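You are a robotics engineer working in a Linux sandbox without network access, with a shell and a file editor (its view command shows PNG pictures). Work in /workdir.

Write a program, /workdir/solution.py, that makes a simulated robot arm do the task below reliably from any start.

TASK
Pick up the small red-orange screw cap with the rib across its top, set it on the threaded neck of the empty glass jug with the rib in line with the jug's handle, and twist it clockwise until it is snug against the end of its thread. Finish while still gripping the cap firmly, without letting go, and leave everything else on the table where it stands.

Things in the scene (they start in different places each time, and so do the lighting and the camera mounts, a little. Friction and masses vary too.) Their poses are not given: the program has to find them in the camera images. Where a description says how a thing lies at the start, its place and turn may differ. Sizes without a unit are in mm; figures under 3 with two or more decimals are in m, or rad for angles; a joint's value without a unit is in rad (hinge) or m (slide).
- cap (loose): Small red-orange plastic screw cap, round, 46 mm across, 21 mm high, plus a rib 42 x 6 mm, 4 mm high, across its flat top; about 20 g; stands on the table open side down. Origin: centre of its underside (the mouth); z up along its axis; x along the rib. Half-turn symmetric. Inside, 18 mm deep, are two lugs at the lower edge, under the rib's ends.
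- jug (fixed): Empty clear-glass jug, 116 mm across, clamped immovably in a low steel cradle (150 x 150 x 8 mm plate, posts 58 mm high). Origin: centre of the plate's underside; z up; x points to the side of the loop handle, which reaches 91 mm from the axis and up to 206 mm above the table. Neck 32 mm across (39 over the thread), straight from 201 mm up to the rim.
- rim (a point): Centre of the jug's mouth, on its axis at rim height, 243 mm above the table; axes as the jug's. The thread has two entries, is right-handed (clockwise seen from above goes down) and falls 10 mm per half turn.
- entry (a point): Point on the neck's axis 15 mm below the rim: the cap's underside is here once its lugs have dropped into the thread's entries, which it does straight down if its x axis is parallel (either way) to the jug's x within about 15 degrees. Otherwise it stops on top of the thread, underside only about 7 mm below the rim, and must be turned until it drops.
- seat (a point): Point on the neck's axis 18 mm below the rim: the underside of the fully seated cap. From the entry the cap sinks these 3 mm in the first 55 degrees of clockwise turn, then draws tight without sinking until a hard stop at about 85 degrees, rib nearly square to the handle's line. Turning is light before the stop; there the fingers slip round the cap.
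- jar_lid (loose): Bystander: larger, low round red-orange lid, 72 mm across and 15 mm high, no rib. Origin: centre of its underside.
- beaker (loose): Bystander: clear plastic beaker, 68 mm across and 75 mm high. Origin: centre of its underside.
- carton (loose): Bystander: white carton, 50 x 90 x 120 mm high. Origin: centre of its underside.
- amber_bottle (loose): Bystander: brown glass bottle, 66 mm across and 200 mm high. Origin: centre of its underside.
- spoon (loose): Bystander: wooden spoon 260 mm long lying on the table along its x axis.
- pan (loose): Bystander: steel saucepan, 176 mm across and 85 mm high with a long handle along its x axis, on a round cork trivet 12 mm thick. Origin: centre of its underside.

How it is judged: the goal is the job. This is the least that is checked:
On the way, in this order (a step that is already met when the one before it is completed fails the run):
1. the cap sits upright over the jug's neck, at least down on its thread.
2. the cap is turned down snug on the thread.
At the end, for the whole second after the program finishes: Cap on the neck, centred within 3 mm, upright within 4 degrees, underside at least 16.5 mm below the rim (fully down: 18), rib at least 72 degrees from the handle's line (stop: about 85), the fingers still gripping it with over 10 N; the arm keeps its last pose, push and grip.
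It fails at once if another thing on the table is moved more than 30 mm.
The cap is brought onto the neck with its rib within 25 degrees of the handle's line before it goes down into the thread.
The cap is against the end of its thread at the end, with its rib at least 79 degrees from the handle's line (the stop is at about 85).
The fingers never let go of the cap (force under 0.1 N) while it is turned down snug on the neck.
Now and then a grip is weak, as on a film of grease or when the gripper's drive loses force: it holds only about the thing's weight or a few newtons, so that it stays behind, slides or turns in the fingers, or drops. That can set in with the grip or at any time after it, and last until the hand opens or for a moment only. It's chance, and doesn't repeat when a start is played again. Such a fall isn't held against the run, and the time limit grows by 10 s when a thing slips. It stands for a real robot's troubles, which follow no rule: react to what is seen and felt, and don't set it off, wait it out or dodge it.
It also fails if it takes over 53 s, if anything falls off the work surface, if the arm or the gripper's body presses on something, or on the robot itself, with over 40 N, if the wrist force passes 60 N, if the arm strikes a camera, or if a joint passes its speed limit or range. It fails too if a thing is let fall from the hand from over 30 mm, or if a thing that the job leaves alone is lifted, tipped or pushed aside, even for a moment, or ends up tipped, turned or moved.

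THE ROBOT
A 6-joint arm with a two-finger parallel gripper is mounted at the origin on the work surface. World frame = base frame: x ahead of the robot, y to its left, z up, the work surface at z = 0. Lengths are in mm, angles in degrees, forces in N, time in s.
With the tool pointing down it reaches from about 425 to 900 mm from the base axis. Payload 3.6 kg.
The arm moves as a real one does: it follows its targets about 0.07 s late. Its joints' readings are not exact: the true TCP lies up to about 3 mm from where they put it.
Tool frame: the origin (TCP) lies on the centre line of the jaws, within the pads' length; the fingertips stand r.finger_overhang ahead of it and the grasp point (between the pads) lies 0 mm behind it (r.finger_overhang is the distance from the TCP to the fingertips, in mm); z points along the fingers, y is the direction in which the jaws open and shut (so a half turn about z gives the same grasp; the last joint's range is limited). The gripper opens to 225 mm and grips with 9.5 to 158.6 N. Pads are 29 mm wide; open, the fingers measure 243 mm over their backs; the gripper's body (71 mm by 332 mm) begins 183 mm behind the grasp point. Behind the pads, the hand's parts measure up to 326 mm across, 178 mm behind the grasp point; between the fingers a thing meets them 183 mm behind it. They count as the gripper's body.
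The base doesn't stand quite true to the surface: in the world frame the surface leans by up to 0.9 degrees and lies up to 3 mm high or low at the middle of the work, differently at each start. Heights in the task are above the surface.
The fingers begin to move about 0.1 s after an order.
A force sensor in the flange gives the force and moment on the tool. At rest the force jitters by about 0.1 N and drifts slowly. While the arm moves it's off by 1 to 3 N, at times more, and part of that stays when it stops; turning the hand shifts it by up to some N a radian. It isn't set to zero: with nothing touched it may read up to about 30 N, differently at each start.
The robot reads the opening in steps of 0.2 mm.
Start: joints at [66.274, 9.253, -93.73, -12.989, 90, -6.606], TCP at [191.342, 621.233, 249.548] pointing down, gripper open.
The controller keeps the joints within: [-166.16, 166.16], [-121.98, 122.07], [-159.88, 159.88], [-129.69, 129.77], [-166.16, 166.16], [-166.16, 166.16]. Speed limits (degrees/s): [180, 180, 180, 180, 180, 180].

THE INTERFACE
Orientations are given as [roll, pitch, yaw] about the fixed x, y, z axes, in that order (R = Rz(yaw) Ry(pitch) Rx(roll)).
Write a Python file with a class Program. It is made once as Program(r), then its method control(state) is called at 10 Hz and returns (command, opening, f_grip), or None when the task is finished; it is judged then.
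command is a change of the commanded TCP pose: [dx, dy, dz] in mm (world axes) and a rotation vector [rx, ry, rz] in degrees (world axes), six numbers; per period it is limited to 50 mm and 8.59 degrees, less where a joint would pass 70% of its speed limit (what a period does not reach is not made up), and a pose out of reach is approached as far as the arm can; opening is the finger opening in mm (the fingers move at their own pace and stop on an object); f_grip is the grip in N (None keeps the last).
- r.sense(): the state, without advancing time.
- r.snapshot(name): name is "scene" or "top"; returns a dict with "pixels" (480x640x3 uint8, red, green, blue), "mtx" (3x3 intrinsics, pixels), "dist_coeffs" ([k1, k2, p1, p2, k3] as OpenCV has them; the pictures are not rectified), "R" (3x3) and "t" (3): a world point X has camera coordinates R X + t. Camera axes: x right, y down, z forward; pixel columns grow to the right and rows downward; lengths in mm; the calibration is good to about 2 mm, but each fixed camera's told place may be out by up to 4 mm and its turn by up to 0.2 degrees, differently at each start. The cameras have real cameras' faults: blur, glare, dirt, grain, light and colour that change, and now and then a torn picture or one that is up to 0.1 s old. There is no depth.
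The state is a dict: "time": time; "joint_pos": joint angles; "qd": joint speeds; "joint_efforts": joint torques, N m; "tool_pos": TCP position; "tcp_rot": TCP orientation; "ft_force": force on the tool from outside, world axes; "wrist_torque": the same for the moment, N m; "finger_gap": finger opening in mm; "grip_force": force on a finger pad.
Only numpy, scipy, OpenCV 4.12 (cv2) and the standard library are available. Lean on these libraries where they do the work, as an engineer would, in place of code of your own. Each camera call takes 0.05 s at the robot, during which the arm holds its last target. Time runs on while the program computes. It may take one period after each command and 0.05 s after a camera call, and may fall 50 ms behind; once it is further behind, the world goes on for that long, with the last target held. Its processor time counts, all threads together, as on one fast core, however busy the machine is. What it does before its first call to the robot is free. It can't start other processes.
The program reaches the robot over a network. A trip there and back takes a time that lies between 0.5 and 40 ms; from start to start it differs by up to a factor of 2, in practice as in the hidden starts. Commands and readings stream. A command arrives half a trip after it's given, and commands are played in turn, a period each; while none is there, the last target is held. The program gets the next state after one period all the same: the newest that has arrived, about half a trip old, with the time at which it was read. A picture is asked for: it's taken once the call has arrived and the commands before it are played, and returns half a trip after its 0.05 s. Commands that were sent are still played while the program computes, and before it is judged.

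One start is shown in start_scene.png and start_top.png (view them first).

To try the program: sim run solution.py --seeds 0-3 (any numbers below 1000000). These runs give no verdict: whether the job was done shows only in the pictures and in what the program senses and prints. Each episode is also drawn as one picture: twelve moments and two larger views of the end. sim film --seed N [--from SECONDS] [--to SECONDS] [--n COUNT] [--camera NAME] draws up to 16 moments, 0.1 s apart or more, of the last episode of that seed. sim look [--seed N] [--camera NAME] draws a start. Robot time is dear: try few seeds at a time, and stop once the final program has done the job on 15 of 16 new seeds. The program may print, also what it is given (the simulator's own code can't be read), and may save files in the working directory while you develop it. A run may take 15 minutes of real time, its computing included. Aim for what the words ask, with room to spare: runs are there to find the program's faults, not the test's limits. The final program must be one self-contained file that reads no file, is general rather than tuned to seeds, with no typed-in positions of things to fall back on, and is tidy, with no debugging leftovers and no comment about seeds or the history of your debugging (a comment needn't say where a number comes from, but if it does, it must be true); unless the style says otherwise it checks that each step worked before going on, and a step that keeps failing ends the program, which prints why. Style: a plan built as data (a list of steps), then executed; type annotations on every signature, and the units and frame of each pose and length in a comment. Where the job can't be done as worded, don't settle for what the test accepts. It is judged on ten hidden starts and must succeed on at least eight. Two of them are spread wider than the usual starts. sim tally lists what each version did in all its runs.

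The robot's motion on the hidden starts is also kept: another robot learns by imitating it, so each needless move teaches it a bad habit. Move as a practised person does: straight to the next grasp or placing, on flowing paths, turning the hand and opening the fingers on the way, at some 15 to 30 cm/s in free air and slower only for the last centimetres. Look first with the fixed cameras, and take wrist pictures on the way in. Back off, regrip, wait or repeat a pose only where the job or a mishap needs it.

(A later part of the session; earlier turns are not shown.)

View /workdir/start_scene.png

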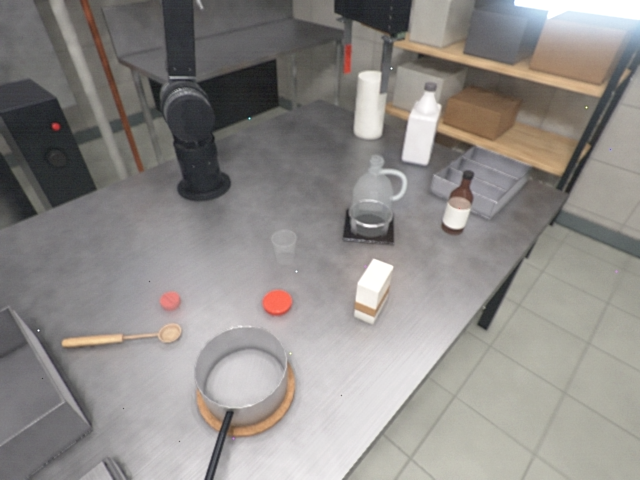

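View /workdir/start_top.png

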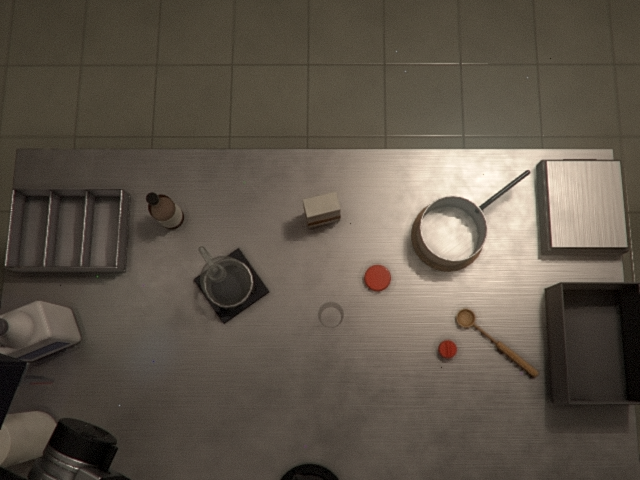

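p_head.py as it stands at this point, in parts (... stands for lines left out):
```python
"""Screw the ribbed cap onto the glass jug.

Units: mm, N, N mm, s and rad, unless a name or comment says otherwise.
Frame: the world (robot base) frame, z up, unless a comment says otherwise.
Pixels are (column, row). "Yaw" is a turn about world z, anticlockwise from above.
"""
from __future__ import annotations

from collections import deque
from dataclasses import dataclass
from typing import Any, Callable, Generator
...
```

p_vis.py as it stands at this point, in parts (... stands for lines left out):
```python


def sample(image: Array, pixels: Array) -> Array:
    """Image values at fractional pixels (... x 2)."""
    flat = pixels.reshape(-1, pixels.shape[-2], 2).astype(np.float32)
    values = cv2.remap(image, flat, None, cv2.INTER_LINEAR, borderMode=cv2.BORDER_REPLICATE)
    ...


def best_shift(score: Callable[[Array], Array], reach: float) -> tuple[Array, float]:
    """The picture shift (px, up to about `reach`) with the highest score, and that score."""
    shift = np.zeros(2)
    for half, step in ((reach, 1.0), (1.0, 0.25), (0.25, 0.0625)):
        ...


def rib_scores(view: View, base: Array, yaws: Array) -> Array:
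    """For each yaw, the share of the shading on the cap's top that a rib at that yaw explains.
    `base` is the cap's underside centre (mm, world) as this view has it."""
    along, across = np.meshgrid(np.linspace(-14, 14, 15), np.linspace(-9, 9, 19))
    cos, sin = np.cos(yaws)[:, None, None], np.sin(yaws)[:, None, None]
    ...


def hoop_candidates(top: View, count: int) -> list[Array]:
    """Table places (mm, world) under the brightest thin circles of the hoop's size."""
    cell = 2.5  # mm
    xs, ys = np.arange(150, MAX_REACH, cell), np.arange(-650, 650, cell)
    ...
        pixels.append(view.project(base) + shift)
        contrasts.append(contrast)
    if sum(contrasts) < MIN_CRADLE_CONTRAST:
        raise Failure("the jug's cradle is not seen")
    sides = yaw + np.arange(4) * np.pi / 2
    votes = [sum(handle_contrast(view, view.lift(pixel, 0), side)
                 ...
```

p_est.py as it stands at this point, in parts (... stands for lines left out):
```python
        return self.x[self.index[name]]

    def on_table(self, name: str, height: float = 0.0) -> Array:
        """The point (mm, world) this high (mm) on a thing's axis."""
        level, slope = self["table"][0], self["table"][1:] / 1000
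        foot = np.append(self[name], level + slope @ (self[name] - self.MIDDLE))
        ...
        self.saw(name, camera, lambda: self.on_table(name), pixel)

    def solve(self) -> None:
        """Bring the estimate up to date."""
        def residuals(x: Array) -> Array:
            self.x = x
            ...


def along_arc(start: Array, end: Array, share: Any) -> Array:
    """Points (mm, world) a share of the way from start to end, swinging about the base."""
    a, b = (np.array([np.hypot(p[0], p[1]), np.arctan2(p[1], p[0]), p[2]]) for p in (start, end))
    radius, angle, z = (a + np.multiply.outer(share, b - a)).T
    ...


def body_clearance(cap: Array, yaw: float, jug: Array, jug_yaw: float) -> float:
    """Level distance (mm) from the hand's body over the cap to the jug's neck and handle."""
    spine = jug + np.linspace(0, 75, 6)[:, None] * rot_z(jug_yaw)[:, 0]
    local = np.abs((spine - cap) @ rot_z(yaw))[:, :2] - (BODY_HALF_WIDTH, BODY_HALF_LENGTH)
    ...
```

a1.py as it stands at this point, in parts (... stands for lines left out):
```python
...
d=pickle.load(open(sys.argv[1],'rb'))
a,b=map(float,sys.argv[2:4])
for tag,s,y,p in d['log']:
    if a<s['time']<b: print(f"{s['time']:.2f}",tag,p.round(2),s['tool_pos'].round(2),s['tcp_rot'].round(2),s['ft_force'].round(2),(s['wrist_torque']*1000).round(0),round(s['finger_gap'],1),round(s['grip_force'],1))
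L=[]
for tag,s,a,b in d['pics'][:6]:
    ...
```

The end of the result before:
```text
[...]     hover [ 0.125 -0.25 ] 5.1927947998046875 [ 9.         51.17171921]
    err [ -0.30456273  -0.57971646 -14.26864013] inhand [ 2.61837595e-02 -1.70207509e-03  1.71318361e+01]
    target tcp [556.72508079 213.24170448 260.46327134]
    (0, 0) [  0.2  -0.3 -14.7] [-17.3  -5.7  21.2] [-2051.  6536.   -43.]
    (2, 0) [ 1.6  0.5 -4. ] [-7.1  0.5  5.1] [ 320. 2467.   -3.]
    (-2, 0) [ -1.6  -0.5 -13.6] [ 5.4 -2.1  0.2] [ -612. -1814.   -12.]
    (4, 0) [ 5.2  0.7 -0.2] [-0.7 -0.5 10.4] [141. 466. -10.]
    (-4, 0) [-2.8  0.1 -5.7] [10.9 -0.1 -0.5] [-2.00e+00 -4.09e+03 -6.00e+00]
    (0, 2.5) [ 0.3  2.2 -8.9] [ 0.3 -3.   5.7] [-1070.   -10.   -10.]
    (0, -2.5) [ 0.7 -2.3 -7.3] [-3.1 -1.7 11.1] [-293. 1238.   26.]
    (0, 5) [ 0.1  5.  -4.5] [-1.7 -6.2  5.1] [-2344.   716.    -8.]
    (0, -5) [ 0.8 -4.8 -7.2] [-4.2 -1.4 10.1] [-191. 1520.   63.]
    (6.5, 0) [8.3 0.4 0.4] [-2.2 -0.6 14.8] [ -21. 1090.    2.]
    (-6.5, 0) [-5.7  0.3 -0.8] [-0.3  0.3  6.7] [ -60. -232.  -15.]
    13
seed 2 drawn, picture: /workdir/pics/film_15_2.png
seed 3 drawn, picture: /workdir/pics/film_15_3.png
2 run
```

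```bash
cd /workdir; cat > solution.py <<'E'
"""Screw the ribbed cap onto the glass jug.

Both fixed cameras find the cap and the jug's cradle. The hand picks the cap up, carries it over
the neck, has it checked by the scene camera, lowers it by feel and twists it to the thread's stop.

Units: mm, N, N mm, s and rad, unless a comment says otherwise.
Frame: the world (robot base) frame, z up, unless a comment says otherwise.
Pixels are (column, row). A yaw is a turn about world z, anticlockwise seen from above.
"""
from __future__ import annotations

from collections import Counter, deque
from dataclasses import dataclass
from typing import Any, Callable, Generator

import cv2
import numpy as np
from scipy import ndimage, optimize
from scipy.spatial.transform import Rotation

Array = np.ndarray
State = dict[str, Any]
Command = tuple[list[float], float, float]  # pose change (mm, degrees), opening (mm), grip (N)
Motion = Generator[Command, None, None]
Hand = tuple[Array, float]  # TCP (mm, world) and yaw of a hand that points down

# The things, mm, each in its own frame (z up from its underside).
CAP_RADIUS, CAP_HEIGHT, RIB_HEIGHT = 23.0, 21.0, 4.0
LID_RADIUS, LID_HEIGHT = 36.0, 15.0
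PLATE_HALF, PLATE_HEIGHT = 75.0, 8.0
HOOP_RADIUS, HOOP_HEIGHT = 61.5, 56.0  # the cradle's steel hoop, measured in pictures
HANDLE_XZ = np.array([(28, 198), (42, 200), (58, 197), (72, 188), (81, 173), (85, 155),
                      (83, 135), (76, 120)], float)  # centre line, measured in pictures
HANDLE_TUBE_RADIUS = 6.5
RIM_HEIGHT = 243.0

# The thread: depths of the cap's underside below the rim (mm), clockwise turns from the entry.
THREAD_TOP_DEPTH, ENTRY_DEPTH, SEAT_DEPTH = 7.0, 15.0, 18.0
SINKING_TURN, STOP_TURN = np.radians(55), np.radians(85)

# The robot. Lengths in mm, tool frame.
PAD_HALF_WIDTH, FINGER_THICKNESS = 14.5, 9.0
BODY_HALF_LENGTH, BODY_HALF_WIDTH = 166.0, 35.5
SENSOR_LEVER = 365.0  # force sensor to the held cap
SIDE_OFFSET = 75.0  # the TCP lies this far to the left of the arm's plane
MIN_REACH, MAX_REACH = 400.0, 900.0  # from the base axis
WRIST_RANGE = np.radians(162)
PERIOD = 0.1  # s
UP = np.array([0.0, 0.0, 1.0])

# How the job is done. Lengths in mm; heights are the TCP's, along world z.
SPEED, ACCELERATION, TURN_RATE = 280.0, 600.0, np.radians(60)  # mm/s, mm/s^2, rad/s
OPENING = 72.0
TIP_CLEARANCE = 6.0  # fingertips above the cap's underside
UPRIGHT_RUN = 125.0  # the hand comes down to, and leaves, the cap vertically over this height
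JUG_CLEARANCE = 40.0  # fingertips above the rim when passing the jug
HOVER = 14.0  # the cap's underside above the rim for the last look
GRIP, FULL_GRIP, WEAK_GRIP = 60.0, 150.0, 20.0  # N
PRESS = 9.0  # N, on the cap while it is lowered
YIELD = 0.03  # mm that the hand gives way in a period per N
STOP_TORQUE = 400.0  # N mm
MAX_TRIES = 3

MIN_CRADLE_CONTRAST, MIN_DISC_CONTRAST, MIN_RIB_SCORE = 1.5, 1.5, 0.45


class Failure(Exception):
    """A step did not work. The message says why; `remedy` names a list of steps to go on with."""

    def __init__(self, why: str, remedy: str | None = None) -> None:
        super().__init__(why)
        self.remedy = remedy


# ---------------------------------------------------------------- geometry

def rot_z(yaw: float) -> Array:
    """3x3 matrix of a yaw."""
    return Rotation.from_euler("z", yaw).as_matrix()


def pointing_down(yaw: float) -> Rotation:
    """The tool's orientation in the world when it points down at this yaw."""
    return Rotation.from_euler("xyz", [np.pi, 0, yaw])


def wrap(angle: float, period: float) -> float:
    """The angle brought into -period/2 .. period/2."""
    return float((angle + period / 2) % period - period / 2)


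def at_height(point: Array, z: float) -> Array:
    """The point (mm, world) moved to height z (mm)."""
    return np.array([point[0], point[1], z])


def circle(radius: float, z: float, count: int) -> Array:
    """Points (mm) of a level circle about the z axis, anticlockwise."""
    a = np.linspace(0, 2 * np.pi, count, endpoint=False)
    return np.stack([radius * np.cos(a), radius * np.sin(a), np.full(count, z)], -1)


# ---------------------------------------------------------------- seeing

def sample(image: Array, pixels: Array) -> Array:
    """Image values at fractional pixels (... x 2)."""
    flat = pixels.reshape(-1, pixels.shape[-2], 2).astype(np.float32)
    values = cv2.remap(image, flat, None, cv2.INTER_LINEAR, borderMode=cv2.BORDER_REPLICATE)
    return values.reshape(pixels.shape[:-1] + image.shape[2:])


def best_shift(score: Callable[[Array], Array], reach: float) -> tuple[Array, float]:
    """The picture shift (px, up to about `reach`) with the highest score, and that score."""
    shift = np.zeros(2)
    for half, step in ((reach, 1.0), (1.0, 0.25), (0.25, 0.0625)):
        ticks = np.arange(-half, half + step / 2, step)
        shifts = shift + np.stack(np.meshgrid(ticks, ticks), -1).reshape(-1, 2)
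        scores = score(shifts[:, None, :])
        shift = shifts[np.argmax(scores)]
    return shift, float(scores.max())


class View:
    """A camera's picture with its calibration: one shot, or the median of three."""

    def __init__(self, shots: list[dict[str, Any]]) -> None:
        self.mtx, self.dist, self.rot, self.trans = (
            np.array(shots[0][key], float) for key in ("mtx", "dist_coeffs", "R", "t"))
        self.eye = -self.rot.T @ self.trans  # mm, world
        pixels = shots[0]["pixels"]
        if len(shots) == 3:
            a, b, c = (shot["pixels"] for shot in shots)
            pixels = np.clip(c, np.minimum(a, b), np.maximum(a, b))
        self.rgb = cv2.GaussianBlur(pixels.astype(np.float32), (0, 0), 0.6)
        red, green, blue = cv2.split(self.rgb)
        self.grey = cv2.log((red + green + blue) / 3 + 10)
        self.redness = (red - green - np.abs(green - blue)) / (red + 20)

    def project(self, points: Array) -> Array:
        """Pixels of points (... x 3, mm, world). OpenCV's lens model, without its Jacobians."""
        cam = points @ self.rot.T + self.trans
        x, y = cam[..., 0] / cam[..., 2], cam[..., 1] / cam[..., 2]
        k1, k2, p1, p2, k3 = self.dist
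        r2 = x * x + y * y
        radial = 1 + r2 * (k1 + r2 * (k2 + r2 * k3))
        u = x * radial + 2 * p1 * x * y + p2 * (r2 + 2 * x * x)
        v = y * radial + 2 * p2 * x * y + p1 * (r2 + 2 * y * y)
        return np.stack([u, v], -1) * np.diag(self.mtx)[:2] + self.mtx[:2, 2]

    def lift(self, pixel: Array, z: float) -> Array:
        """The point (mm, world) at height z (mm) that a pixel shows."""
        xy = cv2.undistortPoints(np.reshape(pixel, (1, 1, 2)).astype(float), self.mtx, self.dist)
        ray = self.rot.T @ np.append(xy, 1.0)
        return self.eye + ray * (z - self.eye[2]) / ray[2]

    def scale(self, point: Array) -> float:
        """Pixels per mm at a point (mm, world)."""
        return float(self.mtx[0, 0] / (self.rot @ point + self.trans)[2])

    def outline(self, points: Array, tangents: Array) -> tuple[Array, Array]:
        """Pixels and picture normals (outward if it runs anticlockwise) of a curve (mm, world)."""
        pixels = self.project(points)
        along = self.project(points + 0.01 * tangents) - pixels
        along /= np.linalg.norm(along, axis=-1, keepdims=True)
        return pixels, along[..., ::-1] * (-1, 1)

    def behind_fingers(self, points: Array, hand: Hand, sides: tuple[int, ...]) -> Array:
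        """Which points (mm, world) line up with a finger of a hand shut on the cap.
        `sides` holds 1 for the finger nearer the camera and -1 for the other."""
        tcp, yaw = hand
        axes = rot_z(yaw)
        nearer = np.copysign(1, (self.eye - tcp) @ axes[:, 1])
        mask = np.zeros(self.grey.shape, np.uint8)
        for side in sides:
            corners = np.array([(x, side * nearer * y, z)
                                for x in (-PAD_HALF_WIDTH - 2, PAD_HALF_WIDTH + 2)
                                for y in (CAP_RADIUS - 2, CAP_RADIUS + FINGER_THICKNESS)
                                for z in (-13, 80)])
            hull = cv2.convexHull(np.rint(self.project(tcp + corners @ axes.T)).astype(np.int32))
            cv2.fillConvexPoly(mask, hull, 255)
        return sample(mask, self.project(points)) > 127


def find_disc(view: View, radius: float, height: float) -> Array | None:
    """Rough place (mm, world) of a red disc of this size (mm) on the table, if one is seen."""
    shape = np.vstack([circle(radius, 0, 16), circle(radius, height, 16)])
    best, best_red = None, 0.0
    for level in (0.08, 0.15, 0.3):
        mask = cv2.morphologyEx((view.redness > level).astype(np.uint8), cv2.MORPH_OPEN,
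                                np.ones((3, 3), np.uint8))
        _, _, stats, centres = cv2.connectedComponentsWithStats(mask)
        for (left, upper, width, tall, area), centre in zip(stats[1:], centres[1:]):
            if area < max(80, 0.65 * width * tall) or width > 60:
                continue
            place = at_height(view.lift(centre, height / 2), 0)
            if place[0] < 0 or np.hypot(*place[:2]) > MAX_REACH:
                continue
            size = (width, tall) / np.ptp(view.project(place + shape), axis=0)
            red = float(np.median(view.redness[upper:upper + tall, left:left + width]))
            if 0.8 < size.min() and size.max() < 1.25 and red > best_red:
                best, best_red = place, red
    return best


def fit_disc(view: View, base: Array, radius: float, height: float, reach: float,
             hand: Hand | None = None) -> Array | None:
    """Pixel of an upright red disc's underside centre, if it is within `reach` px of `base`
    (mm, world). Radius and height are in mm; `hand` is a hand that holds it."""
    upper, lower = circle(radius, height, 48), circle(radius, 0, 48)
    near = lower @ (view.eye - base) > radius ** 2
    edge = np.where(near[:, None], lower, upper)
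    if hand is not None:
        edge = edge[~view.behind_fingers(base + edge, hand, (1, -1))]
    pixels, normals = view.outline(base + edge, np.cross(UP, edge))

    def score(shifts: Array) -> Array:
        inner, outer = pixels + shifts - 0.8 * normals, pixels + shifts + 0.8 * normals
        step = sample(view.rgb, inner) - sample(view.rgb, outer)
        redder = np.maximum(step[..., 0] - step[..., 1:].mean(-1), 0)
        return np.sqrt(redder + 0.25 * np.abs(step[..., 1]) + 4).mean(-1) - 2

    shift, contrast = best_shift(score, reach)
    return view.project(base) + shift if contrast > MIN_DISC_CONTRAST else None


def rib_scores(view: View, base: Array, yaws: Array, hand: Hand | None) -> Array:
    """For each yaw, the share of the shading on the cap's top that a rib at that yaw explains.
    `base` is the cap's underside centre (mm, world) as this view has it."""
    along, across = np.meshgrid(np.linspace(-14, 14, 15), np.linspace(-9, 9, 19))
    cos, sin = np.cos(yaws)[:, None, None], np.sin(yaws)[:, None, None]
    x, y = along * cos - across * sin, along * sin + across * cos
    points = base + np.stack([x, y, np.full_like(x, CAP_HEIGHT + RIB_HEIGHT / 2)], -1)
    seen = np.ones_like(x) if hand is None else 1.0 - view.behind_fingers(points, hand, (1,))
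    patch = seen * sample(view.grey, view.project(points))
    total, weight = (ndimage.uniform_filter1d(a, 9, axis=1, mode="nearest") for a in (patch, seen))
    patch -= seen * total / (weight + 1e-6)
    striped = np.sum(patch.sum(2) ** 2 / (seen.sum(2) + 1), axis=1)
    return striped / (np.sum(patch ** 2, axis=(1, 2)).max() + 1e-6)


def find_rib(sightings: list[tuple[View, Array]], hand: Hand | None = None) -> float | None:
    """The rib's yaw (modulo pi), if it shows, from pairs of view and cap underside (mm, world)."""
    yaws = np.radians(np.arange(-90, 90, 1.5))
    scores = np.mean([rib_scores(view, base, yaws, hand) for view, base in sightings], axis=0)
    scores = ndimage.gaussian_filter1d(scores, 2, mode="wrap")
    return float(yaws[np.argmax(scores)]) if scores.max() > MIN_RIB_SCORE else None


def cradle_score(view: View, base: Array, yaw: float) -> Callable[[Array], Array]:
    """How well the cradle's plate and hoop, standing at `base` (mm, world) and `yaw`, match the
    picture, as a function of a picture shift (px)."""
    run = np.concatenate([np.linspace(-72, -30, 8), np.linspace(30, 72, 8)])
    points, tangents = [], []
    for side in range(4):
        out, along, _ = rot_z(yaw + side * np.pi / 2).T
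        z = 0.0 if (view.eye - base) @ out > PLATE_HALF else PLATE_HEIGHT
        points.append(base + PLATE_HALF * out + run[:, None] * along + z * UP)
        tangents.append(np.tile(along, (len(run), 1)))
    edge, edge_normal = view.outline(np.vstack(points), np.vstack(tangents))
    ring = circle(HOOP_RADIUS, HOOP_HEIGHT, 48)
    hoop, hoop_normal = view.outline(base + ring, np.cross(UP, ring))

    def score(shifts: Array) -> Array:
        step = (sample(view.grey, edge + shifts + 0.8 * edge_normal)
                - sample(view.grey, edge + shifts - 0.8 * edge_normal))
        middle = sample(view.grey, hoop + shifts)
        ridge = np.minimum(middle - sample(view.grey, hoop + shifts + 2 * hoop_normal),
                           middle - sample(view.grey, hoop + shifts - 2 * hoop_normal))
        return np.arcsinh(10 * step).mean(-1) + 0.5 * np.arcsinh(10 * ridge).mean(-1)

    return score


def hoop_candidates(top: View, count: int) -> list[Array]:
    """Table places (mm, world) under the brightest thin circles of the hoop's size."""
    cell = 2.5  # mm
    xs, ys = np.arange(150, MAX_REACH, cell), np.arange(-650, 650, cell)
    x, y = np.meshgrid(xs, ys, indexing="ij")
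    plan = sample(top.grey, top.project(np.stack([x, y, np.full_like(x, HOOP_HEIGHT)], -1)))
    ridges = np.minimum(cv2.morphologyEx(plan, cv2.MORPH_TOPHAT, np.ones((5, 5), np.uint8)), 0.2)
    ticks = np.arange(-32, 33) * cell
    off_hoop = np.hypot(*np.meshgrid(ticks, ticks)) - HOOP_RADIUS
    narrow, wide = (np.exp(-0.5 * (off_hoop / width) ** 2) for width in (2.0, 6.0))
    match = cv2.filter2D(ridges, -1, narrow / narrow.sum() - wide / wide.sum())
    places = []
    for _ in range(count):
        i, j = np.unravel_index(np.argmax(match), match.shape)
        places.append(np.array([xs[i], ys[j], 0.0]))
        match[max(i - 8, 0):i + 9, max(j - 8, 0):j + 9] = -1
    return places


def handle_contrast(view: View, base: Array, yaw: float) -> float:
    """How plainly (0..1) a handle shows at this yaw of a jug standing at `base` (mm, world)."""
    knots = np.insert(HANDLE_XZ, 1, 0, axis=1) @ rot_z(yaw).T
    line = ndimage.zoom(knots, (4, 1), order=1)
    pixels, normals = view.outline(base + line, np.gradient(line, axis=0))
    beside = normals * (HANDLE_TUBE_RADIUS * view.scale(base + line[0]) + 1.5)
    shifted = pixels + np.linspace(-1, 1, 3)[:, None, None] * normals
    middle = sample(view.grey, shifted)
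    left, right = (middle - sample(view.grey, shifted + sign * beside) for sign in (1, -1))
    brighter, darker = (np.tanh(8 * np.maximum(np.minimum(sign * left, sign * right), 0))
                        for sign in (1, -1))
    return float(max(brighter.mean(-1).max(), darker.mean(-1).max()))


def find_jug(top: View, scene: View) -> tuple[list[Array], float]:
    """The pixel of the jug's origin in the two views, and the handle's yaw."""
    def match(pose: tuple[Array, float]) -> float:
        return float(cradle_score(top, *pose)(np.zeros((1, 1, 2)))[0])

    base, yaw = max(((place, yaw) for place in hoop_candidates(top, 4)
                     for yaw in np.radians(np.arange(0, 90, 4))), key=match)
    base = top.lift(top.project(base) + best_shift(cradle_score(top, base, yaw), 2)[0], 0)
    base, yaw = max(((base, yaw + turn) for turn in np.radians(np.arange(-3, 3.1, 0.5))), key=match)
    fits = [best_shift(cradle_score(view, base, yaw), reach)
            for view, reach in ((top, 1), (scene, 8))]
    if sum(contrast for _, contrast in fits) < MIN_CRADLE_CONTRAST:
        raise Failure("the jug's cradle is not seen", "look again")
    pixels = [view.project(base) + shift for view, (shift, _) in zip((top, scene), fits)]
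    yaw = max(yaw + np.arange(4) * np.pi / 2, key=lambda side: sum(
        handle_contrast(view, view.lift(pixel, 0), side)
        for view, pixel in zip((top, scene), pixels)))
    return pixels, wrap(yaw, 2 * np.pi)


class Survey:
    """Joint least-squares estimate of where the things stand and of how the cameras, the table
    and the arm's readings are off, from everything seen so far."""

    MIDDLE = np.array([550.0, 0.0])  # mm, world: the middle of the arm's work area

    def __init__(self, views: dict[str, View]) -> None:
        self.views = views
        self.values: dict[str, Array] = {}
        self.spreads: dict[str, Array] = {}
        self.facts: dict[str, Callable[[], Array]] = {}
        for camera in views:
            self.unknown(camera, [1.7] * 3 + [2.2] * 3)  # turn (mrad), shift (mm), camera frame
        self.unknown("table", [1.8, 7.0, 7.0])  # height in the middle (mm), x and y slopes (mm/m)
        self.unknown("arm", [1.3] * 3)  # true TCP less its reading (mm, world), at the jug
        self.unknown("arm at cap", [0.9] * 3)  # how that differs where the cap is picked up

    def unknown(self, name: str, spreads: list[float]) -> None:
        """Add an unknown that is zero give or take its spreads."""
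        self.values[name], self.spreads[name] = np.zeros(len(spreads)), np.array(spreads)

    def on_table(self, name: str, height: float = 0.0) -> Array:
        """The point (mm, world) this high (mm) on a thing's axis."""
        level, slope = self.values["table"][0], self.values["table"][1:] / 1000
        xy = self.values[name]
        return np.append(xy, level + slope @ (xy - self.MIDDLE)) + height * np.append(-slope, 1)

    def apparent(self, camera: str, point: Array) -> Array:
        """Where a camera's told calibration puts a point (mm, world)."""
        view, error = self.views[camera], self.values[camera]
        turn = cv2.Rodrigues(error[:3] / 1000)[0]
        return (turn @ (view.rot @ point + view.trans) + error[3:] - view.trans) @ view.rot

    def saw(self, name: str, camera: str, point: Callable[[], Array], pixel: Array) -> None:
        """Note that a camera showed a point (mm, world) at a pixel, good to 0.25 px."""
        view = self.views[camera]
        self.facts[f"{name} in {camera}"] = lambda: (
            view.project(self.apparent(camera, point())) - pixel) / 0.25

    def saw_on_table(self, name: str, camera: str, pixel: Array) -> None:
        """Note the pixel of the origin of a thing that stands on the table."""
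        self.unknown(name, [1e4, 1e4])  # x, y (mm, world)
        self.values[name] = self.views[camera].lift(pixel, 0)[:2]
        self.saw(name, camera, lambda: self.on_table(name), pixel)

    def solve(self) -> None:
        """Bring the estimate up to date."""
        spreads = np.concatenate(list(self.spreads.values()))
        cuts = np.cumsum([len(spread) for spread in self.spreads.values()])[:-1]

        def residuals(x: Array) -> Array:
            self.values = dict(zip(self.spreads, np.split(x, cuts)))
            return np.concatenate([x / spreads] + [fact() for fact in self.facts.values()])

        start = np.concatenate(list(self.values.values()))
        residuals(optimize.least_squares(residuals, start, x_scale=1.0, ftol=1e-2).x)


# ---------------------------------------------------------------- planning

def along_arc(start: Array, end: Array, share: float | Array) -> Array:
    """Points (mm, world) a share of the way from start to end, swinging about the base."""
    a, b = (np.array([np.hypot(p[0], p[1]), np.arctan2(p[1], p[0]), p[2]]) for p in (start, end))
    radius, angle, z = (a + np.multiply.outer(share, b - a)).T
    return np.stack([radius * np.cos(angle), radius * np.sin(angle), z], -1)


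def flowing_path(waypoints: list[Array], yaws: tuple[float, float],
                 steady: tuple[float, float], end_speed: float) -> list[Hand]:
    """The hand's pose for each period of one move through rounded waypoints (mm, world).
    It doesn't turn over the first and last `steady` mm; the last 20 mm go at `end_speed` mm/s."""
    def resampled(line: Array) -> tuple[Array, Array]:
        run = np.append(0, np.cumsum(np.linalg.norm(np.diff(line, axis=0), axis=1) + 1e-6))
        even = np.linspace(0, run[-1], max(int(run[-1] / 2), 12))
        return np.stack([np.interp(even, run, axis) for axis in line.T], -1), even

    line, _ = resampled(np.vstack([along_arc(a, b, np.linspace(0, 1, 30))
                                   for a, b in zip(waypoints, waypoints[1:])]))
    padded = np.pad(line, ((80, 80), (0, 0)), mode="reflect", reflect_type="odd")
    line, run = resampled(ndimage.gaussian_filter1d(padded, 18, axis=0)[80:-80])
    length, step = run[-1], run[1]
    first, last = (min(margin, length / 3) for margin in steady)
    share = np.clip((run - first) / (length - first - last), 0, 1)
    yaw = yaws[0] + (yaws[1] - yaws[0]) * share * share * (3 - 2 * share)
    bend = np.linalg.norm(np.gradient(np.gradient(line, step, axis=0), step, axis=0), axis=1)
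    speed = np.minimum.reduce([np.where(run > length - 20, end_speed, SPEED),
                               np.sqrt(1.5 * ACCELERATION / (bend + 1e-9)),
                               TURN_RATE / (np.abs(np.gradient(yaw, step)) + 1e-9)])
    speed[[0, -1]] = 0
    speed = np.sqrt((speed ** 2 + 2 * ACCELERATION * np.abs(run[:, None] - run)).min(axis=1))
    clock = np.append(0, np.cumsum(2 * step / (speed[1:] + speed[:-1])))
    ticks = np.linspace(0, clock[-1], int(np.ceil(clock[-1] / PERIOD)) + 1)[1:]
    places = np.stack([np.interp(ticks, clock, axis) for axis in line.T], -1)
    return list(zip(places, np.interp(ticks, clock, yaw)))


def wrist_angle(place: Array, yaw: float) -> float:
    """The last joint's angle with the hand pointing down at `place` (mm, world) and `yaw`."""
    return np.arctan2(place[1], place[0]) - np.arcsin(SIDE_OFFSET / np.hypot(*place[:2])) - yaw


def body_clearance(cap: Array, yaw: float, jug: Array, jug_yaw: float) -> float:
    """Level distance (mm) from the hand's body over the cap to the jug's neck and handle."""
    spine = jug + np.linspace(0, 75, 6)[:, None] * rot_z(jug_yaw)[:, 0]  # mm, world
    local = np.abs((spine - cap) @ rot_z(yaw))[:, :2] - (BODY_HALF_WIDTH, BODY_HALF_LENGTH)
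    return float(np.linalg.norm(np.maximum(local, 0), axis=1).min()) - 22


def finger_clutter(top: View, cap: Array, yaw: float) -> float:
    """Share (0..1) of the table under the open fingers, round the cap (mm, world), that shows
    something warm-coloured, such as the lid, the spoon or the trivet."""
    x, y = np.meshgrid(np.linspace(-22, 22, 12), np.linspace(33, 56, 8))  # mm, hand frame
    under = np.stack([x, y, np.full_like(x, 10)], -1).reshape(-1, 3)
    points = cap + np.vstack([under, under * (1, -1, 1)]) @ rot_z(yaw).T
    colour, around = (np.log(sample(top.rgb, top.project(p)) + 10)
                      for p in (points, cap + circle(60, 0, 60)))
    warmth = colour[:, 0] - colour[:, 2] - np.median(around[:, 0] - around[:, 2])
    return float(np.mean(warmth > 0.25))


def choose_yaws(top: View, sight: float, hand_yaw: float, cap: Array, rib_yaw: float,
                jug: Array, jug_yaw: float) -> tuple[float, float]:
    """The hand's yaws at the cap and over the jug (both mm, world): little turning, room for the
    fingers, the body and the twist, and the held cap open to a camera in direction `sight`."""
    options = []
    for pick in np.radians(np.arange(-220, 220, 5)):
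        if abs(wrist_angle(cap, pick)) > WRIST_RANGE:
            continue
        crowding = (20 * finger_clutter(top, cap, pick)
                    + max(35 - body_clearance(cap, pick, jug, jug_yaw), 0))
        for half_turns in (-1, 0, 1):
            place = pick + wrap(jug_yaw - rib_yaw, np.pi) + half_turns * np.pi
            if np.radians(25) < wrist_angle(jug, place) + WRIST_RANGE < 2 * WRIST_RANGE - 2.0:
                turning = 0.5 * abs(pick - hand_yaw) + abs(place - pick)
                hidden = 5 * wrap(place - sight - np.radians(25), np.pi) ** 2
                options.append((crowding + turning + hidden, pick, place))
    _, pick, place = min(options)
    return float(pick), float(place)


# ---------------------------------------------------------------- doing

class Arm:
    """The commanded hand, the latest readings, and the basic moves."""

    def __init__(self, state: State) -> None:
        self.state = state
        self.place = np.array(state["tool_pos"], float)  # commanded TCP, mm, world
        self.orientation = Rotation.from_euler("xyz", state["tcp_rot"], degrees=True)
        self.yaw = float(np.radians(state["tcp_rot"][2]))
        self.velocity = np.zeros(3)  # commanded, mm/s, world
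        self.opening, self.grip = OPENING, GRIP
        self.zero = self.wrench()

    @property
    def tcp(self) -> Array:
        """The TCP as read (mm, world)."""
        return np.array(self.state["tool_pos"], float)

    @property
    def tcp_yaw(self) -> float:
        """The hand's yaw as read."""
        return self.yaw + wrap(np.radians(self.state["tcp_rot"][2]) - self.yaw, 2 * np.pi)

    @property
    def has_cap(self) -> bool:
        """Whether the fingers stand the cap's width apart."""
        return abs(self.state["finger_gap"] - 2 * CAP_RADIUS) < 5

    def wrench(self) -> Array:
        """The force (N) and moment (N mm) as read, world axes."""
        return np.append(self.state["ft_force"], 1000 * np.array(self.state["wrist_torque"]))

    def load(self) -> Array:
        """Force (N) and moment (N mm) on the tool since it was last zeroed, world axes."""
        return self.wrench() - self.zero

    def give(self) -> Array:
        """This period's level shift (mm, world) that eases a sideways load on the held cap.
        The load is taken from the moment, which drifts less than the force does."""
        moment = self.load()[3:]
        force = np.array([-moment[1], moment[0], 0]) / SENSOR_LEVER
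        size = np.linalg.norm(force)
        return YIELD * force * np.clip(size - 1, 0, 15) / (size + 1e-9)

    def go(self, place: Array, yaw: float) -> Command:
        """The command for one period's move to `place` (mm, world), pointing down at `yaw`."""
        orientation = pointing_down(yaw)
        shift, turn = place - self.place, orientation * self.orientation.inv()
        self.place, self.yaw, self.orientation = np.array(place), yaw, orientation
        self.velocity = shift / PERIOD
        return [*shift, *turn.as_rotvec(degrees=True)], self.opening, self.grip

    def stay(self, periods: int) -> Motion:
        """Hold the pose."""
        for _ in range(periods):
            yield self.go(self.place, self.yaw)

    def brake(self) -> Motion:
        """Come to rest along the present direction."""
        while (speed := np.linalg.norm(self.velocity)) > 100:
            yield self.go(self.place + self.velocity * (1 - 100 / speed) * PERIOD, self.yaw)

    def glide(self, waypoints: list[Array], yaw: float, steady: tuple[float, float] = (0, 0),
              end_speed: float = SPEED) -> Motion:
        """Follow a flowing path through waypoints (mm, world), turning to `yaw` on the way."""
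        for pose in flowing_path([self.place, *waypoints], (self.yaw, yaw), steady, end_speed):
            yield self.go(*pose)

    def close(self) -> Motion:
        """Shut the fingers and wait until they have stopped."""
        self.opening, self.grip = 0.0, GRIP
        for period in range(12):
            gap = self.state["finger_gap"]
            yield from self.stay(1)
            if period >= 3 and self.state["finger_gap"] < 2 * CAP_RADIUS + 3:
                if self.state["grip_force"] > 0.8 * GRIP or gap == self.state["finger_gap"]:
                    break


class Job:
    """What is known of the cap and the jug, and the steps that the plan is made of."""

    def __init__(self, robot: Any) -> None:
        self.robot = robot
        self.arm = Arm(robot.sense())
        self.grip_height = robot.finger_overhang + TIP_CLEARANCE  # mm, TCP over cap's underside
        self.survey: Survey
        self.cap_name = "cap"  # the survey's name for the cap where it last stood
        self.jug_yaw = self.pick_yaw = self.place_yaw = 0.0
        self.rib_in_hand = 0.0  # the rib's yaw less the hand's
        self.grasp: Hand = (np.zeros(3), 0.0)  # as read when the fingers shut
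        self.hold = np.zeros(3)  # the held cap's underside centre, mm, from the TCP, hand frame
        self.rim = np.zeros(3)  # mm, world, as the arm's readings have it

    # What is known.

    def view(self, camera: str, shots: int) -> View:
        """A fresh picture; the arm's readings are brought up to date with it."""
        pictures = [self.robot.snapshot(camera) for _ in range(shots)]
        self.arm.state = self.robot.sense()
        return View(pictures)

    def cap_at(self, tcp: Array, yaw: float) -> Array:
        """The held cap's underside centre (mm, world) with the hand at this pose."""
        return tcp + rot_z(yaw) @ self.hold

    def depth(self) -> float:
        """The held cap's underside below the rim (mm), by the arm's readings."""
        return float(self.rim[2] - self.arm.tcp[2] - self.hold[2])

    def turn_of(self, rib_yaw: float) -> float:
        """A rib's clockwise turn from the handle's line, -45 to 135 degrees."""
        return wrap(self.jug_yaw - rib_yaw - np.pi / 4, np.pi) + np.pi / 4

    def cruise_height(self) -> float:
        """The TCP height (mm, world) at which the fingers pass over the jug."""
        return self.rim[2] + JUG_CLEARANCE + self.robot.finger_overhang

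    def update(self) -> None:
        """Solve the survey and take the rim's place from it."""
        self.survey.solve()
        self.rim = self.survey.on_table("jug", RIM_HEIGHT) - self.survey.values["arm"]

    def note_disc(self, name: str, views: dict[str, View], radius: float,
                  height: float) -> list[tuple[View, Array]]:
        """Find a red disc (sizes in mm) on the table and tell the survey. Returns each view that
        shows it, with its underside centre there (mm, world)."""
        places = (find_disc(view, radius, height) for view in views.values())
        rough = next((place for place in places if place is not None), None)
        sightings = []
        for camera, view in views.items() if rough is not None else ():
            pixel = fit_disc(view, rough, radius, height, 9)
            if pixel is not None:
                self.survey.saw_on_table(name, camera, pixel)
                sightings.append((view, view.lift(pixel, 0)))
        return sightings

    def note_cap(self, views: dict[str, View], remedy: str) -> None:
        """Find the cap on the table and settle how to take it."""
        self.cap_name = f"cap {len(self.survey.values)}"
        sightings = self.note_disc(self.cap_name, views, CAP_RADIUS, CAP_HEIGHT)
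        rib_yaw = find_rib(sightings) if sightings else None
        if rib_yaw is None:
            raise Failure("no cap is seen standing rib up on the table", remedy)
        self.update()
        cap = self.survey.on_table(self.cap_name)
        if not MIN_REACH < np.hypot(*cap[:2]) < MAX_REACH:
            raise Failure("the cap is out of reach")
        sight = self.survey.views["scene"].eye - self.rim
        self.pick_yaw, self.place_yaw = choose_yaws(
            views.get("top", self.survey.views["top"]), np.arctan2(sight[1], sight[0]),
            self.arm.yaw, cap, rib_yaw, self.rim, self.jug_yaw)
        self.rib_in_hand = wrap(rib_yaw - self.pick_yaw, np.pi)

    def surveyed_hold(self) -> Array:
        """The cap in the hand (mm, from the TCP, hand frame); the jaws centre it along y."""
        (tcp, yaw), values = self.grasp, self.survey.values
        offset = self.survey.on_table(self.cap_name) - tcp - values["arm"] - values["arm at cap"]
        return (offset @ rot_z(yaw)) * (1, 0, 1) + values["slide"]

    def see_held_cap(self, base: Array, shots: int) -> tuple[Array, Array, float | None] | None:
        """Look for the cap between the fingers, near `base` (mm, world, as the arm reads).
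        Returns its pixel, the pixel's offset from the expected one, and the rib's yaw."""
        view = self.view("scene", shots)
        base, tcp = (self.survey.apparent("scene", point + self.survey.values["arm"])
                     for point in (base, self.arm.tcp))
        hand = (tcp, self.arm.tcp_yaw)
        pixel = fit_disc(view, base, CAP_RADIUS, CAP_HEIGHT, 7, hand)
        if pixel is None:
            return None
        rib_yaw = find_rib([(view, view.lift(pixel, base[2]))], hand)
        return pixel, pixel - view.project(base), rib_yaw

    def check_hold(self) -> None:
        """Raise if the cap has left the fingers."""
        if not self.arm.has_cap:
            raise Failure("the cap has slipped out of the fingers", "fetch again")

    # The steps.

    def look(self) -> Motion:
        """Find the jug, the cap and, to tie the two cameras together, the lid."""
        views = {camera: self.view(camera, 3) for camera in ("top", "scene")}
        self.survey = Survey(views)
        pixels, self.jug_yaw = find_jug(views["top"], views["scene"])
        for camera, pixel in zip(views, pixels):
            self.survey.saw_on_table("jug", camera, pixel)
        self.note_disc("lid", views, LID_RADIUS, LID_HEIGHT)
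        self.note_cap(views, "look again")
        yield from ()

    def reach(self) -> Motion:
        """Swing over the jug and come down round the cap."""
        arm, cruise = self.arm, self.cruise_height()
        goal = self.survey.on_table(self.cap_name) + self.grip_height * UP
        way = np.linalg.norm((goal - arm.place)[:2])
        waypoints = [goal]
        if way > 10 or abs(self.pick_yaw - arm.yaw) > 0.1:
            waypoints.insert(0, goal + UPRIGHT_RUN * UP)
        if way > 60:
            slope = np.clip(np.linalg.norm((goal - self.rim)[:2]) - 130, 0, min(300, 0.7 * way))
            waypoints[:0] = [at_height(along_arc(arm.place, goal, 0.15), cruise),
                             at_height(along_arc(goal, arm.place, slope / way), cruise)]
        arm.opening = OPENING
        for command in arm.glide(waypoints, self.pick_yaw, (0, UPRIGHT_RUN), end_speed=70):
            if arm.tcp[2] > goal[2] + 2 * CAP_HEIGHT:
                arm.zero = arm.wrench()
            elif arm.load()[2] > 15:
                raise Failure("the fingers met something on the way down", "fetch again")
            yield command
        yield from arm.stay(1)

    def take(self) -> Motion:
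        """Shut the fingers on the cap."""
        arm = self.arm
        yield from arm.close()
        if not arm.has_cap:
            raise Failure("the fingers did not shut on the cap", "fetch again")
        if arm.state["grip_force"] < WEAK_GRIP:
            raise Failure("the grip is weak", "take again")
        self.grasp = (arm.tcp, arm.tcp_yaw)
        self.survey.facts.pop("held cap in scene", None)
        self.survey.unknown("slide", [0.3, 0.3, 0.5])  # of the cap in the hand, mm, hand frame
        self.hold = self.surveyed_hold()

    def carry(self) -> Motion:
        """Lift the cap and bring it over the neck, rib in line with the handle."""
        arm = self.arm
        goal = self.rim + HOVER * UP - rot_z(self.place_yaw) @ self.hold
        way = np.linalg.norm((goal - arm.place)[:2])
        crest = at_height(along_arc(goal, arm.place, min(120 / way, 0.9)), goal[2] + 25)
        for command in arm.glide([arm.place + UPRIGHT_RUN * UP, crest, goal], self.place_yaw,
                                 (100, 30), end_speed=120):
            yield command
            self.check_hold()
        yield from arm.stay(2)

    def align(self) -> Motion:
        """See how the cap sits in the hand, and bring it to just above the rim."""
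        arm, survey = self.arm, self.survey
        for shots in (1, 3):
            seen = self.see_held_cap(self.cap_at(arm.tcp, arm.tcp_yaw), shots)
            self.check_hold()
            if seen is not None and np.linalg.norm(seen[1]) < 2:
                break
        arm.zero = arm.wrench()
        if seen is not None:
            pixel, offset, rib_yaw = seen
            if np.linalg.norm(offset) >= 2:
                survey.unknown("slide", [1.5, 0.3, 8.0])
            tcp, axes = arm.tcp, rot_z(arm.tcp_yaw)
            survey.saw("held cap", "scene",
                       lambda: tcp + survey.values["arm"] + axes @ self.surveyed_hold(), pixel)
            self.update()
            self.hold = self.surveyed_hold()
            if rib_yaw is not None:
                turned = wrap(rib_yaw - arm.tcp_yaw - self.rib_in_hand, np.pi)
                if np.radians(8) < abs(turned) < np.radians(25):
                    self.rib_in_hand += turned
        yaw = arm.yaw + self.turn_of(arm.yaw + self.rib_in_hand)
        yield from arm.glide([self.rim + 5 * UP - rot_z(yaw) @ self.hold], yaw, end_speed=40)

    def lower(self) -> Motion:
        """Lower the cap by feel until its lugs rest in the thread's entries."""
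        arm = self.arm
        start_yaw, blocked, resting = arm.yaw, 0, 0
        for _ in range(110):
            self.check_hold()
            load, depth = arm.load(), self.depth()
            if depth > SEAT_DEPTH + 3 or (arm.state["grip_force"] < WEAK_GRIP and depth > 11):
                raise Failure("the cap slides in the fingers", "grip anew")
            entered = depth > (THREAD_TOP_DEPTH + ENTRY_DEPTH) / 2
            pressing = load[2] > 0.55 * PRESS
            resting = resting + 1 if pressing and entered else 0
            if resting >= 2:
                return
            sink = 1.2 if depth < ENTRY_DEPTH - 6 else 0.7  # mm a period
            if load[2] > 0.3 * PRESS:
                sink = YIELD * (PRESS - load[2])
            shift, yaw = arm.give() - sink * UP, arm.yaw
            if pressing and not entered:
                blocked += 1
                if blocked > 3:
                    shift += self.feel_for_neck(load, blocked)
                if blocked > 12 and depth > THREAD_TOP_DEPTH / 2:
                    swing = min(blocked - 12, 20) * np.sin(0.3 * (blocked - 12))
                    yaw = start_yaw - np.radians(swing)
            yield arm.go(self.cap_at(arm.place, arm.yaw) + shift - rot_z(yaw) @ self.hold, yaw)
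        raise Failure("the cap does not go down the neck", "set on again")

    @staticmethod
    def feel_for_neck(load: Array, count: int) -> Array:
        """This period's shift (mm, world) of a cap that sits on something: toward the side that
        bears the load (N, N mm), which is where the neck is, with a little circling."""
        toward = np.array([-load[4] - SENSOR_LEVER * load[0], load[3] - SENSOR_LEVER * load[1], 0])
        toward /= max(np.linalg.norm(toward), 0.7 * CAP_RADIUS * load[2])
        return 0.35 * toward + 0.35 * np.array([np.cos(0.5 * count), np.sin(0.5 * count), 0])

    def turn_cap(self, step: float, sink: float) -> Command:
        """Turn the hand clockwise about the cap's axis and lower it (mm), easing any load."""
        arm = self.arm
        push = arm.load()[2]
        ease = YIELD * (push - np.clip(push, -3, PRESS))
        cap = self.cap_at(arm.place, arm.yaw) + arm.give() + (ease - sink) * UP
        return arm.go(cap - rot_z(arm.yaw - step) @ self.hold, arm.yaw - step)

    def twist(self) -> Motion:
        """Turn the cap clockwise until the end of the thread stops it."""
        arm = self.arm
        origin = arm.yaw + self.turn_of(arm.yaw + self.rib_in_hand)  # hand's yaw at the entry
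        rate = 0.0  # rad/s
        while arm.load()[5] < STOP_TORQUE:
            self.check_hold()
            turn = origin - arm.yaw
            if (arm.state["grip_force"] < WEAK_GRIP or turn > STOP_TURN + np.radians(45)
                    or wrist_angle(arm.place, arm.yaw) > WRIST_RANGE):
                raise Failure("the fingers slip round the cap", "turn anew")
            if origin - arm.tcp_yaw > STOP_TURN + np.radians(10):
                arm.grip = FULL_GRIP
            rate = min(rate + np.radians(20), np.radians(55 if turn < STOP_TURN - 0.2 else 25))
            sink = (SEAT_DEPTH - ENTRY_DEPTH) / SINKING_TURN * rate * PERIOD
            yield self.turn_cap(rate * PERIOD, sink if turn < SINKING_TURN else 0)
        yield from arm.stay(2)
        if origin - arm.tcp_yaw < STOP_TURN - np.radians(15) or self.depth() < SEAT_DEPTH - 4.5:
            raise Failure("the cap jams before the end of the thread", "unscrew")
        if arm.state["grip_force"] < WEAK_GRIP:
            raise Failure("the grip has gone weak", "turn anew")

    # The steps that follow a mishap.

    def let_go(self) -> Motion:
        """Part the fingers just clear of the cap."""
        self.arm.opening = 2 * CAP_RADIUS + 8
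        yield from self.arm.stay(4)

    def rise(self) -> Motion:
        """Stop, open the hand and lift it clear of the table."""
        arm = self.arm
        arm.opening = OPENING
        yield from arm.brake()
        if arm.place[2] < UPRIGHT_RUN:
            yield from arm.glide([at_height(arm.place, UPRIGHT_RUN + 15)], arm.yaw)
        yield from arm.stay(4)

    def glance(self) -> Motion:
        """Find the cap again with the scene camera, which sees under the hand."""
        self.note_cap({"scene": self.view("scene", 3)}, "search")
        yield from ()

    def stand_aside(self) -> Motion:
        """Swing the arm past the jug, out of the top camera's view of the table."""
        arm, cruise = self.arm, self.cruise_height()
        aside = at_height(rot_z(np.radians(30)) @ self.rim, cruise)
        if np.linalg.norm(aside - arm.place) > 10:
            yaw = arm.yaw + wrist_angle(aside, 0) - wrist_angle(arm.place, 0)
            yield from arm.glide([at_height(arm.place, cruise + 20), aside], yaw)
            yield from arm.stay(2)

    def search(self) -> Motion:
        """Find the cap again with both cameras."""
        self.note_cap({camera: self.view(camera, 3) for camera in ("top", "scene")}, "search")
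        yield from ()

    def turn_back(self) -> Motion:
        """Turn the hand back, which eases the cap off the stop and shows the camera its rib."""
        arm = self.arm
        turn = self.place_yaw - arm.yaw
        for _ in range(int(np.degrees(np.clip(turn - np.radians(20), 0, np.radians(60))) / 5)):
            if arm.load()[5] < -STOP_TORQUE:
                break
            yield self.turn_cap(-np.radians(5), 0)
        yield from arm.stay(2)

    def regrip(self) -> Motion:
        """Take a fresh grip on the cap where it sits on the neck."""
        arm = self.arm
        entry = self.rim - ENTRY_DEPTH * UP
        seen = self.see_held_cap(entry, 3)
        if seen is None:
            raise Failure("the cap is not on the neck", "fetch again")
        view = self.survey.views["scene"]
        per_mm = view.project(entry + UP) - view.project(entry)
        cap = entry + UP * np.clip(seen[1] @ per_mm / (per_mm @ per_mm), -3, ENTRY_DEPTH)
        turn = self.turn_of(seen[2] if seen[2] is not None else arm.yaw + self.rib_in_hand)
        if turn > STOP_TURN - np.radians(5) and arm.state["grip_force"] > WEAK_GRIP:
            raise Failure("the cap has reached the stop in spite of the slip", "finish")
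        axis = self.cap_at(arm.place, arm.yaw)
        yield from self.let_go()
        self.hold, self.rib_in_hand = -self.grip_height * UP, self.jug_yaw - self.place_yaw
        yield from arm.glide([at_height(axis, cap[2] + self.grip_height)], self.place_yaw - turn,
                             end_speed=40)
        yield from arm.stay(3)
        arm.zero = arm.wrench()
        yield from arm.close()
        self.check_hold()

    def unscrew(self) -> Motion:
        """Turn the cap back to the thread's entries."""
        arm = self.arm
        turn = self.turn_of(arm.yaw + self.rib_in_hand)
        for _ in range(max(round(np.degrees(turn) / 4), 0)):
            yield self.turn_cap(-np.radians(4), 0)

    def lift_off(self) -> Motion:
        """Raise the cap above the rim again."""
        arm = self.arm
        while self.cap_at(arm.place, arm.yaw)[2] < self.rim[2] + HOVER:
            if arm.load()[2] < -15:
                raise Failure("the cap is stuck on the neck")
            yield arm.go(arm.place + arm.give() + (1.0 if self.depth() > 0 else 3.0) * UP, arm.yaw)
        yield from arm.stay(3)


@dataclass(frozen=True)
class Step:
    """One step of the plan; its action raises Failure if it didn't work."""
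    name: str
    action: Callable[[Job], Motion]


FASTEN = [Step("lower the cap into the thread", Job.lower), Step("twist the cap tight", Job.twist)]
SET_ON = [Step("line the cap up", Job.align), *FASTEN]
TAKE = [Step("grip the cap", Job.take), Step("carry the cap to the jug", Job.carry), *SET_ON]
FETCH = [Step("reach for the cap", Job.reach), *TAKE]
PLAN = [Step("find the cap and the jug", Job.look), *FETCH]

# What takes the place of the rest of the plan after a failure.
REMEDIES: dict[str, list[Step]] = {
    "look again": PLAN,
    "take again": [Step("part the fingers", Job.let_go), *TAKE],
    "fetch again": [Step("rise", Job.rise), Step("find the cap again", Job.glance), *FETCH],
    "search": [Step("clear the view", Job.stand_aside), Step("search for the cap", Job.search),
               *FETCH],
    "set on again": [Step("lift the cap off", Job.lift_off), *SET_ON],
    "unscrew": [Step("unscrew the cap", Job.unscrew), Step("lift the cap off", Job.lift_off),
                *SET_ON],
    "grip anew": [Step("regrip the cap", Job.regrip), *FASTEN],
    "turn anew": [Step("turn the hand back", Job.turn_back), Step("regrip the cap", Job.regrip),
                  *FASTEN],
    "finish": [],
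}


class Program:
    """Executes the plan, one command per period."""

    def __init__(self, r: Any) -> None:
        self.job = Job(r)
        self.commands = self.execute()

    def execute(self) -> Motion:
        """Run the steps in turn; a failed one is followed by its remedy, or ends the program."""
        steps: deque[Step] = deque(PLAN)
        failures: Counter[str] = Counter()
        while steps:
            step = steps.popleft()
            try:
                yield from step.action(self.job)
            except Failure as failure:
                failures[step.name] += 1
                if failure.remedy is None or failures[step.name] >= MAX_TRIES:
                    print(f"Giving up: could not {step.name}: {failure}.")
                    return
                print(f"{step.name}: {failure}; next: {failure.remedy}.")
                steps = deque(REMEDIES[failure.remedy])
        print("The cap is tight on the jug.")

    def control(self, state: State) -> Command | None:
        """The next command, or None when the job is over."""
        self.job.arm.state = state
        return next(self.commands, None)
E
cat > dbg.py <<'E'

import pickle, os, time
class Rec:
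    def __init__(s,r): s.r=r; s.finger_overhang=r.finger_overhang; s.pics=[]; s.f=lambda st:st
    def sense(s): return s.f(s.r.sense())
    def snapshot(s,n):
        a=s.r.snapshot(n); s.pics.append((n,s.r.sense(),a)); return a
_P=Program
class Program(_P):
    def __init__(s,r):
        s.rec=Rec(r); super().__init__(s.rec); s.log=[]; s.tag=''; s.t={}
    def control(s,st):
        j=s.job; a=j.arm
        st=HOOK_IN(s,st)
        c=super().control(st)
        fr=s.commands.gi_frame
        tag=fr.f_locals['step'].action.__name__ if fr else 'end'
        if tag!=s.tag:
            if tag in('twist','end') or s.tag=='regrip':
                e=(j.cap_at(a.tcp,a.tcp_yaw)-j.rim)
                print(f"  {st['time']:.1f} {tag}: cap-rim {e.round(1)} turn {np.degrees(j.turn_of(a.tcp_yaw+j.rib_in_hand)):.1f} load {a.load().round(0)} grip {st['grip_force']:.0f}")
            s.t[tag]=st['time']
        s.tag=tag
        s.log.append((tag,st,a.yaw,a.place.copy(),a.load(),j.depth(),j.turn_of(a.tcp_yaw+j.rib_in_hand),j.turn_of(a.yaw+j.rib_in_hand)))
        if c is None or st['time']>62:
            s.rec.snapshot('scene'); s.rec.snapshot('scene'); s.rec.snapshot('scene')
            k=f"{os.getpid()}_{int(time.time()*1000)%100000}"
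            pickle.dump(dict(log=s.log,pics=s.rec.pics,jy=j.jug_yaw,rim=j.rim,hold=j.hold,rib=j.rib_in_hand,vals=j.survey.values),open(f'data/r{k}.pkl','wb'))
            print('  file',k,'yaws',np.degrees([j.jug_yaw,j.pick_yaw,j.place_yaw]).round(),'hold',j.hold.round(1),{k:round(v,1) for k,v in s.t.items()}); return None
        return HOOK_OUT(s,c)
_see=Job.see_held_cap
def see(s,b,n):
    o=_see(s,b,n); print('  see',None if o is None else (o[1].round(2),None if o[2] is None else round(np.degrees(s.turn_of(o[2])),1))); return o
Job.see_held_cap=see
def HOOK_IN(s,st): return st
def HOOK_OUT(s,c): return c
E
cat > a2.py <<'E'
import pickle,sys,numpy as np
np.set_printoptions(suppress=True,linewidth=200)
d=pickle.load(open(f'data/r{sys.argv[1]}.pkl','rb'))
a,b=map(float,sys.argv[2:4])
for tag,s,y,p,l,dep,t,tc in d['log']:
    if a<s['time']<b: print(f"{s['time']:.2f}",tag,p.round(1),(s['tool_pos']-p).round(1),f'd {dep:.1f} turn {np.degrees(tc):.1f} {np.degrees(t):.1f}',l[:3].round(1),l[3:].round(0),round(s['finger_gap'],1),round(s['grip_force'],1))
E
cat solution.py dbg.py > dev.py; sim run dev.py --seeds 0-3
```

```text
seed 0: ran (16.14 s, 0.12 s of it while the program computed)
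  peaks (forces smoothed over 0.04 s; joint_speed as a share of its limit): {'wrist_N': 17.18, 'joint_speed': 0.36}
  printed:
      see (array([ 0.19, -0.75]), np.float64(3.0))
      12.4 twist: cap-rim [  0.9  -1.8 -15.5] turn 0.1 load [ -2.   1.  13. 313. 579. -32.] grip 60
    The cap is tight on the jug.
      14.6 end: cap-rim [  1.1  -1.6 -18.1] turn 86.9 load [ -12.   -0.   15. 1284. 2191. 1084.] grip 60
      file 9380_81595 yaws [-45.   0. -30.] hold [ -0.4  -0.  -16.9] {'reach': 0.0, 'take': 5.7, 'carry': 6.0, 'align': 8.7, 'lower': 9.2, 'twist': 12.4, 'end': 14.6}
seed 1: ran (14.57 s, 0.16 s of it while the program computed)
  peaks (forces smoothed over 0.04 s; joint_speed as a share of its limit): {'wrist_N': 35.69, 'joint_speed': 0.44}
  printed:
      see (array([ 0.12, -1.81]), np.float64(102.5))
      11.0 twist: cap-rim [  0.6   0.3 -15.8] turn -0.0 load [  -7.    0.   12. -134. 2923.   10.] grip 60
    The cap is tight on the jug.
      13.0 end: cap-rim [ -1.1  -0.3 -18.8] turn 84.5 load [-2.000e+00  1.100e+01  8.000e+00  2.507e+03  1.816e+03  4.390e+02] grip 60
      file 9379_83618 yaws [ 41.  60. -28.] hold [ -2.3   0.  -16.6] {'reach': 0.0, 'take': 4.9, 'carry': 5.3, 'align': 8.2, 'lower': 8.7, 'twist': 11.0, 'end': 13.0}
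seed 2: ran (21.87 s, 0.29 s of it while the program computed)
  peaks (forces smoothed over 0.04 s; joint_speed as a share of its limit): {'wrist_N': 39.65, 'joint_speed': 0.45}
  printed:
    carry the cap to the jug: the cap has slipped out of the fingers; next: fetch again.
      see (array([-0.81, -0.06]), np.float64(15.0))
      17.5 twist: cap-rim [  0.1  -4.  -12. ] turn 0.4 load [  -4.    2.    9.  713. 1525.  -51.] grip 60
    The cap is tight on the jug.
      20.3 end: cap-rim [ -2.5  -4.8 -15.8] turn 105.1 load [-2.400e+01  7.000e+00  3.000e+01  1.188e+03  8.479e+03  9.970e+02] grip 150
      file 9383_97551 yaws [-38.  50. -15.] hold [  1.1  -0.1 -17.5] {'reach': 8.3, 'take': 9.9, 'carry': 10.3, 'rise': 7.0, 'align': 13.0, 'lower': 13.5, 'twist': 17.5, 'end': 20.3}
seed 3: ran (14.57 s, 0.15 s of it while the program computed)
  peaks (forces smoothed over 0.04 s; joint_speed as a share of its limit): {'wrist_N': 32.09, 'joint_speed': 0.32}
  printed:
      see (array([-0.31,  0.  ]), np.float64(86.0))
      10.8 twist: cap-rim [  0.2  -0.1 -15. ] turn -0.0 load [  -11.    -6.    14. -2387.  4021.   -86.] grip 60
    The cap is tight on the jug.
      13.0 end: cap-rim [ -2.4  -0.8 -17.9] turn 89.6 load [-1.000e+01  2.000e+00  8.000e+00  5.430e+02  3.160e+03  1.024e+03] grip 60
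      file 9385_81585 yaws [  8.   5. -27.] hold [  0.2  -0.  -17.7] {'reach': 0.0, 'take': 5.4, 'carry': 5.8, 'align': 8.3, 'lower': 8.7, 'twist': 10.8, 'end': 13.0}
seed 0 drawn, picture: /workdir/pics/film_19_0.png
seed 1 drawn, picture: /workdir/pics/film_19_1.png
seed 2 drawn, picture: /workdir/pics/film_19_2.png
seed 3 drawn, picture: /workdir/pics/film_19_3.png
4 run
```

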